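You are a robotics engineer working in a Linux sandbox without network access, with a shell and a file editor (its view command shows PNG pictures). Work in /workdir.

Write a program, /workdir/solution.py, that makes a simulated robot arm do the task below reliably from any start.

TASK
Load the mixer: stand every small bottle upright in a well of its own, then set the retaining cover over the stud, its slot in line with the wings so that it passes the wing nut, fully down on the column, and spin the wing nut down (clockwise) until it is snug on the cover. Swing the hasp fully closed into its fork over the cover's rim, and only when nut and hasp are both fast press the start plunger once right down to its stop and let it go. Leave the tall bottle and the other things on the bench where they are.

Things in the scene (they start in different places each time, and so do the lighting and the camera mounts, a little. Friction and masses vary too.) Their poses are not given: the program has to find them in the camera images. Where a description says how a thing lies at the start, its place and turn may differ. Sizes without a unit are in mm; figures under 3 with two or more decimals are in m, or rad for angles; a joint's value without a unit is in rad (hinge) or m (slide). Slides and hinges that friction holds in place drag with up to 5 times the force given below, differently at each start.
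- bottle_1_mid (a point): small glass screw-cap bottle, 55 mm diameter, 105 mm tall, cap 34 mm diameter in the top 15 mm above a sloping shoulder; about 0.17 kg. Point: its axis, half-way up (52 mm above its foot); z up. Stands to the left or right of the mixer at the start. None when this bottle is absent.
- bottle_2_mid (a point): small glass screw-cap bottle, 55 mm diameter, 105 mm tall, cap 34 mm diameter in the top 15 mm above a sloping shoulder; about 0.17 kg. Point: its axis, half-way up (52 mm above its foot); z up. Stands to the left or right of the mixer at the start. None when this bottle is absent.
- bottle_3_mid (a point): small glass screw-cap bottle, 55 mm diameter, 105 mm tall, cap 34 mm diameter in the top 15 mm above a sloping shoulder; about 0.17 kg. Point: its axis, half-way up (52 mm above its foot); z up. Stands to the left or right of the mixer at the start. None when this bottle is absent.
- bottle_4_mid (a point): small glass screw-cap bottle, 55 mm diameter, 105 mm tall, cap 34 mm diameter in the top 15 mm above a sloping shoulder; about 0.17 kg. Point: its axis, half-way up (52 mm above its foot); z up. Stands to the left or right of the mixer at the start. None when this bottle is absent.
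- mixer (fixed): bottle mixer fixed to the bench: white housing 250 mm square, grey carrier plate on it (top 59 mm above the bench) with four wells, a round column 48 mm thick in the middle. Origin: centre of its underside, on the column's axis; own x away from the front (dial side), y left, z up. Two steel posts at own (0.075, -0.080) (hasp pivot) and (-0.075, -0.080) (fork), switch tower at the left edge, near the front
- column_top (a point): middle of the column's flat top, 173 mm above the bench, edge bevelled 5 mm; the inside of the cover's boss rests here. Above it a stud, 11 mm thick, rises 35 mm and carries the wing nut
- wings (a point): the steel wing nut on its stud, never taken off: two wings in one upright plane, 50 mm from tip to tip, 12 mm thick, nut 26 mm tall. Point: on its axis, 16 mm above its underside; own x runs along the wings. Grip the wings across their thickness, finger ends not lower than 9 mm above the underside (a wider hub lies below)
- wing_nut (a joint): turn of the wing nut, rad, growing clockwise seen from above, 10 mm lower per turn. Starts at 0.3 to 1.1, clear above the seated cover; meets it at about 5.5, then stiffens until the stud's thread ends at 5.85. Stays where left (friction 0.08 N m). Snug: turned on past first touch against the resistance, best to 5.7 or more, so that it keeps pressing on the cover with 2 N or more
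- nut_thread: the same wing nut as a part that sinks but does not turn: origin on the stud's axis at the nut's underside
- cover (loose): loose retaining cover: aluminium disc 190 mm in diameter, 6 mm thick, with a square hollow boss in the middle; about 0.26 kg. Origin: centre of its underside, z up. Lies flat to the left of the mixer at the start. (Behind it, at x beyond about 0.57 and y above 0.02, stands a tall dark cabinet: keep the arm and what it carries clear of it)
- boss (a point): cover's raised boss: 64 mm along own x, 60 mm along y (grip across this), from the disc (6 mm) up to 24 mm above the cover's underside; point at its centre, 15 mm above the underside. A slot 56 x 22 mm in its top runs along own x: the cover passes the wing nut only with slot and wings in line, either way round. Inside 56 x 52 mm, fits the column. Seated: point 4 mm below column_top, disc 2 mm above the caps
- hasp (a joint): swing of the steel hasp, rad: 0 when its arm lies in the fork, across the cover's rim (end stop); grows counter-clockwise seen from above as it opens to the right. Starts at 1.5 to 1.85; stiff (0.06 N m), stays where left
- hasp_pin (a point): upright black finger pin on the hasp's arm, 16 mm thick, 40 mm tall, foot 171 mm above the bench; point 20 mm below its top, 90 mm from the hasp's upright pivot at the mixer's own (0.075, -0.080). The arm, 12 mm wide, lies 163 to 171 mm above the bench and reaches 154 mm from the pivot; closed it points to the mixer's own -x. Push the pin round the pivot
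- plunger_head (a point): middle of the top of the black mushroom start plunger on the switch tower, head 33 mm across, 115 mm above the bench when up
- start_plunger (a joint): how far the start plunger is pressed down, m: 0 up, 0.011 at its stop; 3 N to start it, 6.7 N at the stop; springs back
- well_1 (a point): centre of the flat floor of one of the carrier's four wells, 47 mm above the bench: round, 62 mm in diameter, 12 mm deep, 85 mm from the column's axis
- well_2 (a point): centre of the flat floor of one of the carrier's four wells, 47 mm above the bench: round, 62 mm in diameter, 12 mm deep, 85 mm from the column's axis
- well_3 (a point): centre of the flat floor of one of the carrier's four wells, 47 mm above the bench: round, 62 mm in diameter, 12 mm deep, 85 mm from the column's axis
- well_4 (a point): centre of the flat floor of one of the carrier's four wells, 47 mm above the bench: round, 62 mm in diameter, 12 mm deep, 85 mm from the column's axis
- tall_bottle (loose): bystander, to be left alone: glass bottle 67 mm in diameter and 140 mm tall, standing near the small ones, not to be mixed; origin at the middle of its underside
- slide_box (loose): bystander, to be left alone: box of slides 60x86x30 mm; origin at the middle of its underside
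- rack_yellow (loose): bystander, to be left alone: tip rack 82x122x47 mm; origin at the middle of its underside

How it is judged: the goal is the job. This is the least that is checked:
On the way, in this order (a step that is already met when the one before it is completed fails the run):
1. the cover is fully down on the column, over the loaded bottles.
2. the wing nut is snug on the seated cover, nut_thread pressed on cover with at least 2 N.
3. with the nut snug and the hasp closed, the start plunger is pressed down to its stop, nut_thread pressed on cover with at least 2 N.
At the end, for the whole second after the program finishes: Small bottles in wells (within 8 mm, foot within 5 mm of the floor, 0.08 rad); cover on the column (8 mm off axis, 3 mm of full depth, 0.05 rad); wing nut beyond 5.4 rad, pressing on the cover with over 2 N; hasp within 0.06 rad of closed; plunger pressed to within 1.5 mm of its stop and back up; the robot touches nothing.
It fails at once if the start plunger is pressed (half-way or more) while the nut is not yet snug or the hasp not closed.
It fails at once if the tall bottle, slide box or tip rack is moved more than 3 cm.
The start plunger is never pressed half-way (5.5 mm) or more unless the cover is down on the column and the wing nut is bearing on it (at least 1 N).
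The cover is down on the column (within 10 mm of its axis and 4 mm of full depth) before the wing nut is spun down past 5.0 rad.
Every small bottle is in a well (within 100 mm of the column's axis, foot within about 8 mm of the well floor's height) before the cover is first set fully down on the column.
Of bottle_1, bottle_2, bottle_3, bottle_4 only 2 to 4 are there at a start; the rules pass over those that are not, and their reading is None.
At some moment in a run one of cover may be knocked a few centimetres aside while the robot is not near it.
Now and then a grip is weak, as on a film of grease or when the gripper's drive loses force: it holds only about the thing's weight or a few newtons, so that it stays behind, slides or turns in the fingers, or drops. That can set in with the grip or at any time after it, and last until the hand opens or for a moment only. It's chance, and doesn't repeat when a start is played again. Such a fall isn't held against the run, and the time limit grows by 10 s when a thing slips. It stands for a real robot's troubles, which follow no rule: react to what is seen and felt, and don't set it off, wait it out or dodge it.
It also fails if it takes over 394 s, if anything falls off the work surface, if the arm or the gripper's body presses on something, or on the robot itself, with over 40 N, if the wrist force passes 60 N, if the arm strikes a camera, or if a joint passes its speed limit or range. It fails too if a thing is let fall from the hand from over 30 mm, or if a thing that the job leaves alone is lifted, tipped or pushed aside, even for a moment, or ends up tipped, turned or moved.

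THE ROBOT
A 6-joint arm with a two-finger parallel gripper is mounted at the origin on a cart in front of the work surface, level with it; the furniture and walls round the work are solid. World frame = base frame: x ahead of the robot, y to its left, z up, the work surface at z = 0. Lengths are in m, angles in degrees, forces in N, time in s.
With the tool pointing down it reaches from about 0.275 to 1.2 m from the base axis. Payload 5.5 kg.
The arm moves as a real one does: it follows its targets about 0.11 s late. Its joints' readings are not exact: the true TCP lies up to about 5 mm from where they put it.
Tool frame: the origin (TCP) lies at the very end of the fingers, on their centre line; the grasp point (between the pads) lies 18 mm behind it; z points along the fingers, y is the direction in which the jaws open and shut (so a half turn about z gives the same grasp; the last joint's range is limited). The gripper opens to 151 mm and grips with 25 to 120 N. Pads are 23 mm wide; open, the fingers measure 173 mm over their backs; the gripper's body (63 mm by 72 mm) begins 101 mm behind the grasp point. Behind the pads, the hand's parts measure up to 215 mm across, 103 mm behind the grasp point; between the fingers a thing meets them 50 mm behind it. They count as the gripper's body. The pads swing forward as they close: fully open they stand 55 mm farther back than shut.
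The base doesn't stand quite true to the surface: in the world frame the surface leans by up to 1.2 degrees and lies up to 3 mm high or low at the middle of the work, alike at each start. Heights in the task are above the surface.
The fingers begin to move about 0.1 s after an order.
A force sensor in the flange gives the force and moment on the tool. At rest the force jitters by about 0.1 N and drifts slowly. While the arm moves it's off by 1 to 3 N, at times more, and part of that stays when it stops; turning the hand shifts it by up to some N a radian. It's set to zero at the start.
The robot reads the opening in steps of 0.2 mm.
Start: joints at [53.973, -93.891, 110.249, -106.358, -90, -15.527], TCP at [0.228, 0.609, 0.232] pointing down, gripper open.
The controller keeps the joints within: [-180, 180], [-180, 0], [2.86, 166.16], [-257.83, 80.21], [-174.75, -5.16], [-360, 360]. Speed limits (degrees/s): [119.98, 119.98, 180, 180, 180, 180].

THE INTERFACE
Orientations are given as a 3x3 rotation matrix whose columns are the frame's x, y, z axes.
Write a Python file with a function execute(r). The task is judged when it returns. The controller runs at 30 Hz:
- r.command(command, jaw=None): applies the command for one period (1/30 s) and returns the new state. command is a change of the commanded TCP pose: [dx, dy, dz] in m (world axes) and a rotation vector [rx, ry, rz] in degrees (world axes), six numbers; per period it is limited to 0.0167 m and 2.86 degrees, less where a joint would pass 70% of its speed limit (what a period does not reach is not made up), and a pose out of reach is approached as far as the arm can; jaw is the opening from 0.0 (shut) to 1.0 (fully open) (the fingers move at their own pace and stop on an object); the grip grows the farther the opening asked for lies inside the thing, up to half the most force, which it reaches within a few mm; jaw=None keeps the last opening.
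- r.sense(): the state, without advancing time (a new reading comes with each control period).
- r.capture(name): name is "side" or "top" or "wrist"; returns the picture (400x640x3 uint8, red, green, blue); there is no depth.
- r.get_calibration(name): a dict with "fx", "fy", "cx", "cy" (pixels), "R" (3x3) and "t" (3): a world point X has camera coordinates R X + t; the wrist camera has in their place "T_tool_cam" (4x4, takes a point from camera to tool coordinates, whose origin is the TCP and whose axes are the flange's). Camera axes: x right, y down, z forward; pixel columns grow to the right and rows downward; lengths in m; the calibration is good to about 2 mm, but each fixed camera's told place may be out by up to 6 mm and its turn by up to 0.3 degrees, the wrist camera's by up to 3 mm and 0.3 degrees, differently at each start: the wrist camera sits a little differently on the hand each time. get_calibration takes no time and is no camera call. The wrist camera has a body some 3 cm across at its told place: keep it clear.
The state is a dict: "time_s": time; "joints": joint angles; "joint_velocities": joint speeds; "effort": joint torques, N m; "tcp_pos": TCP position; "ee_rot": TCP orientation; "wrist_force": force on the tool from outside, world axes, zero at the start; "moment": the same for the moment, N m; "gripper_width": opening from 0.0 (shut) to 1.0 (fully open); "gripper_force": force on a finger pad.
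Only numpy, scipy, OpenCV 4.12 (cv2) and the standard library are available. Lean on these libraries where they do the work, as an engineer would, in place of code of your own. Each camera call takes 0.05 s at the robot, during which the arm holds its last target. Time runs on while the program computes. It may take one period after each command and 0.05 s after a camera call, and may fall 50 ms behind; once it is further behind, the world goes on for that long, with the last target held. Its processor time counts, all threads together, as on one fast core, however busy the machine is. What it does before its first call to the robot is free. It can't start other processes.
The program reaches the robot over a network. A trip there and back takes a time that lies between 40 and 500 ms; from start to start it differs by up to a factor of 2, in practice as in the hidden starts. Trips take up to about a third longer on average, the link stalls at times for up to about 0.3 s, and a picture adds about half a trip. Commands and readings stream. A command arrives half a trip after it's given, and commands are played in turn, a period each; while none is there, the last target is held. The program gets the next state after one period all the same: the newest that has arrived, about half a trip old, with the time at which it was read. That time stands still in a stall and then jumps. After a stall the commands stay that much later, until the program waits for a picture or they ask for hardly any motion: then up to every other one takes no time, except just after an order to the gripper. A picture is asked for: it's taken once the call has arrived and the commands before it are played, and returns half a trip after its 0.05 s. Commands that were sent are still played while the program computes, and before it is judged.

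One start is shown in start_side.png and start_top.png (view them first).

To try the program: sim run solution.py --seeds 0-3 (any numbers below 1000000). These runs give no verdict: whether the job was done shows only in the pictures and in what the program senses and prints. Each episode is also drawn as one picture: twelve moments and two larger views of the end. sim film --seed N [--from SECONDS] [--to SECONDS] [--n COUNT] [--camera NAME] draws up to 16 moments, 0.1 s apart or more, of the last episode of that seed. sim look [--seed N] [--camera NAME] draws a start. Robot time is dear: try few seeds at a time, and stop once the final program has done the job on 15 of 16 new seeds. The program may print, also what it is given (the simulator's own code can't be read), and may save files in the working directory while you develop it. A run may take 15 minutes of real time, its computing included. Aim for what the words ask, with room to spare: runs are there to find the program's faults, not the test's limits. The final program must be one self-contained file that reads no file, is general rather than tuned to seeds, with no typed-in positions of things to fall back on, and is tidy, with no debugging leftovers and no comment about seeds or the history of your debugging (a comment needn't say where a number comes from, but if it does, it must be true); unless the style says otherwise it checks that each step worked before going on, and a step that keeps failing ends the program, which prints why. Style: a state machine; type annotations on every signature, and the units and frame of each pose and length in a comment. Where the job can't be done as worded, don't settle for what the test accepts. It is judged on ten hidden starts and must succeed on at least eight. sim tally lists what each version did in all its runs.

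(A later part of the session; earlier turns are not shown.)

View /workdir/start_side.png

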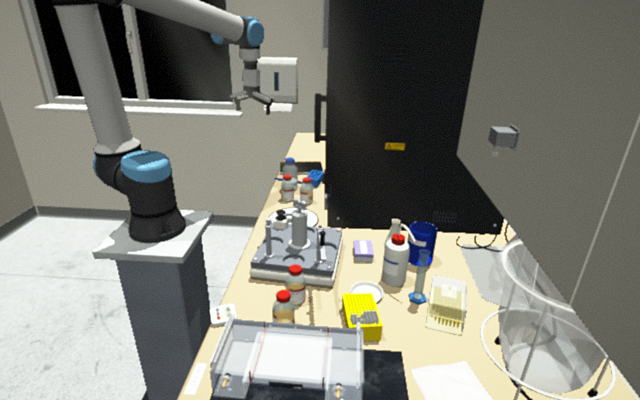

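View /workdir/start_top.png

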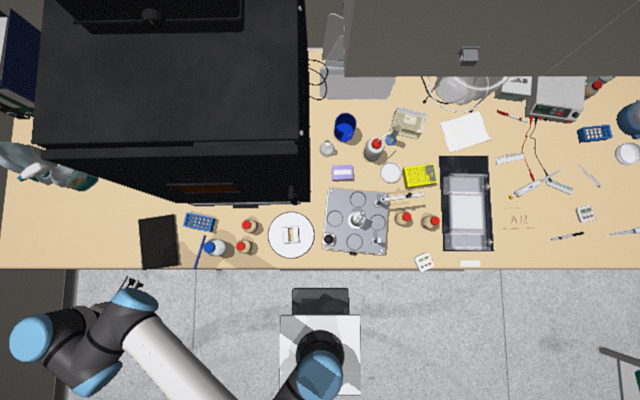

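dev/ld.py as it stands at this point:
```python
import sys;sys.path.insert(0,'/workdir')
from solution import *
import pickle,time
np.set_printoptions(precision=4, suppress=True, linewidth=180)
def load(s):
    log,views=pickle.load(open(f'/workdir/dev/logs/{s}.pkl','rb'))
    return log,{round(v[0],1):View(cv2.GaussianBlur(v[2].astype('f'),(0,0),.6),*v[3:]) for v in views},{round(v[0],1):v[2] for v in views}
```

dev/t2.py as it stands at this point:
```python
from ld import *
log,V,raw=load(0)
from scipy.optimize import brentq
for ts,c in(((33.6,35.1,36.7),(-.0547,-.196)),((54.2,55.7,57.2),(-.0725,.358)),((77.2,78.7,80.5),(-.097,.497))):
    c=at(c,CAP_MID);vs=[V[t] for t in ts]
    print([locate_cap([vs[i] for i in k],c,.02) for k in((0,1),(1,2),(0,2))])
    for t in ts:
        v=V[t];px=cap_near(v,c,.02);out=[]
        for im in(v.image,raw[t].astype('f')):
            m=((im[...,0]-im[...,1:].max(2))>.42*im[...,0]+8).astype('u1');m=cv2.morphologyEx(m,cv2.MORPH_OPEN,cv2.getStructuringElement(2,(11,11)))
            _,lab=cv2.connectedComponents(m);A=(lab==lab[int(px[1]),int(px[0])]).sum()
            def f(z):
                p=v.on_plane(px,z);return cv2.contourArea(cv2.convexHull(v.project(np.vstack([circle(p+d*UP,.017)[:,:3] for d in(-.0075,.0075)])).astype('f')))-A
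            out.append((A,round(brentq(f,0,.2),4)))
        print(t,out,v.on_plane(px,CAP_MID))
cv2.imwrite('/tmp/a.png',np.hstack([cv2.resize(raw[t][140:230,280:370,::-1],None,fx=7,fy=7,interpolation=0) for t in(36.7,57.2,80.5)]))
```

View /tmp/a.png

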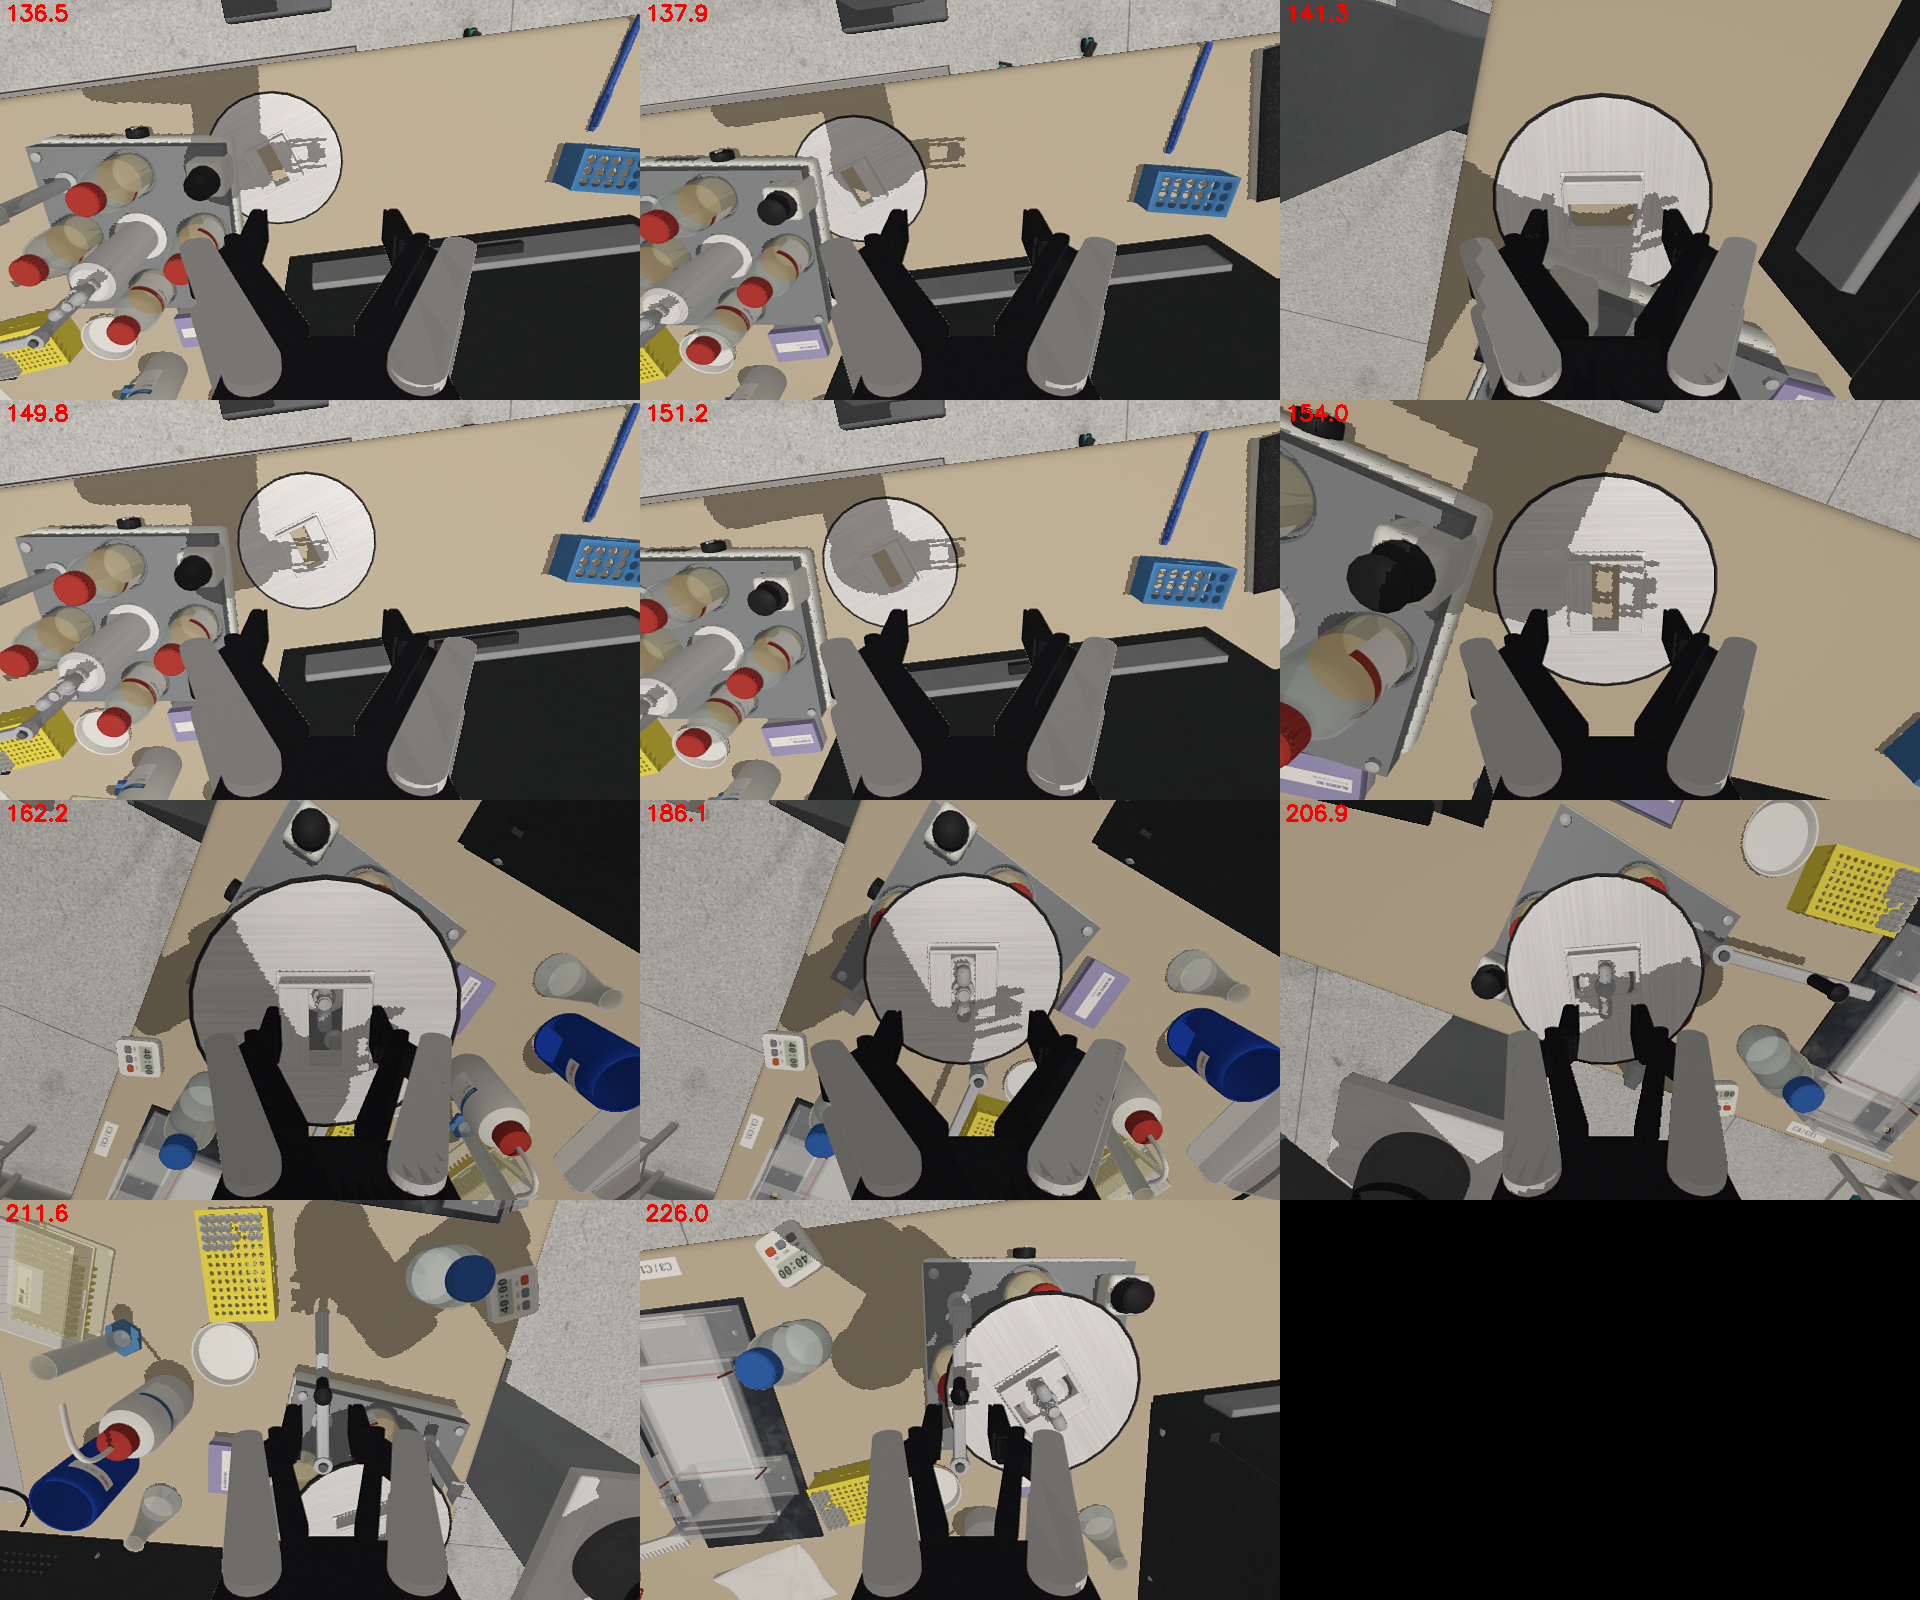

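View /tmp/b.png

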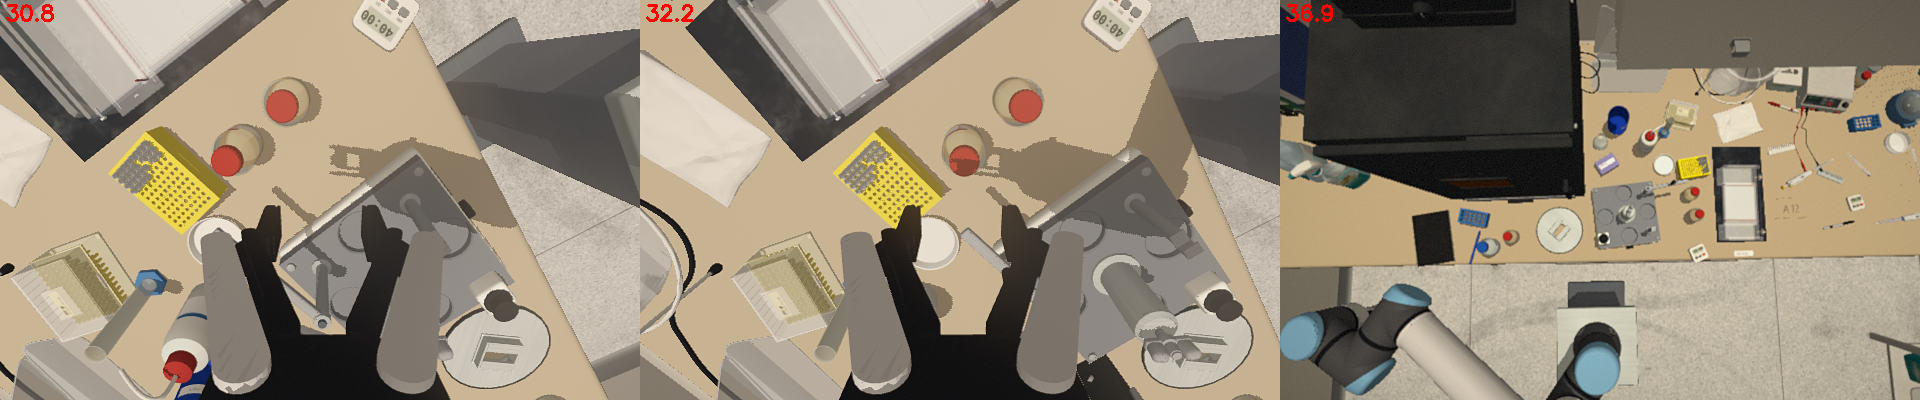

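```bash
cd /workdir/dev; cat > t2.py <<'E'
from ld import *
log,V,raw=load(1)
im=raw[32.2];print(im[160,312:338:3],im[105,385],im[135,322],im[50,300],im[170,450]);print(raw[36.9][191,416],raw[36.9][247,203],raw[36.9][247,213])
print([V[t].on_plane(p,CAP_MID) for t in(30.8,32.2) for p in cap_pixels(V[t],CAP_MID)])
log,V,raw=load(0)
for t in V:
  if t<60:
    im=raw[t].astype(int);m=im[...,0]-im[...,1]>40;print(t,m.sum(),np.percentile(im[m],[5,50,95],axis=0).tolist())
E
python3 t2.py
```

```text
[[129  71  51]
 [131  71  52]
 [131  71  52]
 [132  72  54]
 [130  70  53]
 [131  70  53]
 [130  70  53]
 [134  70  54]
 [188  81  65]] [188  85  69] [188 169 133] [97 88 80] [136 118  95]
[185  37  30] [ 32  84 155] [183 183 161]
[array([-0.0365, -0.2782,  0.0975]), array([ 0.0518, -0.2748,  0.0975]), array([ 0.3234, -0.1047,  0.0975]), array([-0.0363, -0.2774,  0.0975])]
0.2 630 [[118.45, 29.0, 21.0], [174.5, 46.0, 39.0], [193.0, 140.0, 111.54999999999995]]
5.8 2078 [[90.0, 26.0, 23.0], [172.0, 54.0, 47.0], [175.0, 56.149999999999864, 49.0]]
7.7 1249 [[99.0, 27.400000000000006, 24.0], [107.0, 33.0, 29.0], [190.0, 142.0, 133.0]]
10.1 1835 [[89.0, 25.0, 22.0], [162.0, 51.0, 44.0], [174.0, 63.0, 53.299999999999955]]
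12.6 1339 [[91.0, 27.0, 24.0], [175.0, 55.0, 48.0], [191.0, 85.0, 55.09999999999991]]
15.0 1615 [[95.0, 27.0, 25.0], [172.0, 54.0, 48.0], [180.0, 59.0, 52.0]]
17.5 1743 [[96.0, 28.0, 26.0], [179.0, 57.0, 50.0], [181.0, 76.0, 59.0]]
34.6 888 [[85.0, 23.0, 20.0], [157.0, 46.0, 40.0], [158.0, 94.0, 77.64999999999998]]
36.1 1858 [[82.0, 22.0, 20.0], [155.0, 47.0, 41.0], [166.0, 74.0, 57.149999999999864]]
37.6 1762 [[90.0, 25.0, 22.0], [97.0, 29.0, 26.0], [178.0, 129.0, 120.0]]
43.3 1919 [[88.0, 24.900000000000006, 21.0], [159.0, 47.0, 41.0], [161.0, 50.0, 43.0]]
53.1 1332 [[100.0, 29.0, 25.0], [161.0, 49.0, 42.0], [163.0, 50.0, 44.0]]
57.4 2728 [[119.0, 38.0, 34.0], [199.0, 71.0, 64.0], [208.0, 78.0, 69.0]]
58.9 2943 [[108.0, 34.0, 31.0], [194.0, 66.0, 59.0], [200.0, 81.90000000000009, 69.0]]
```

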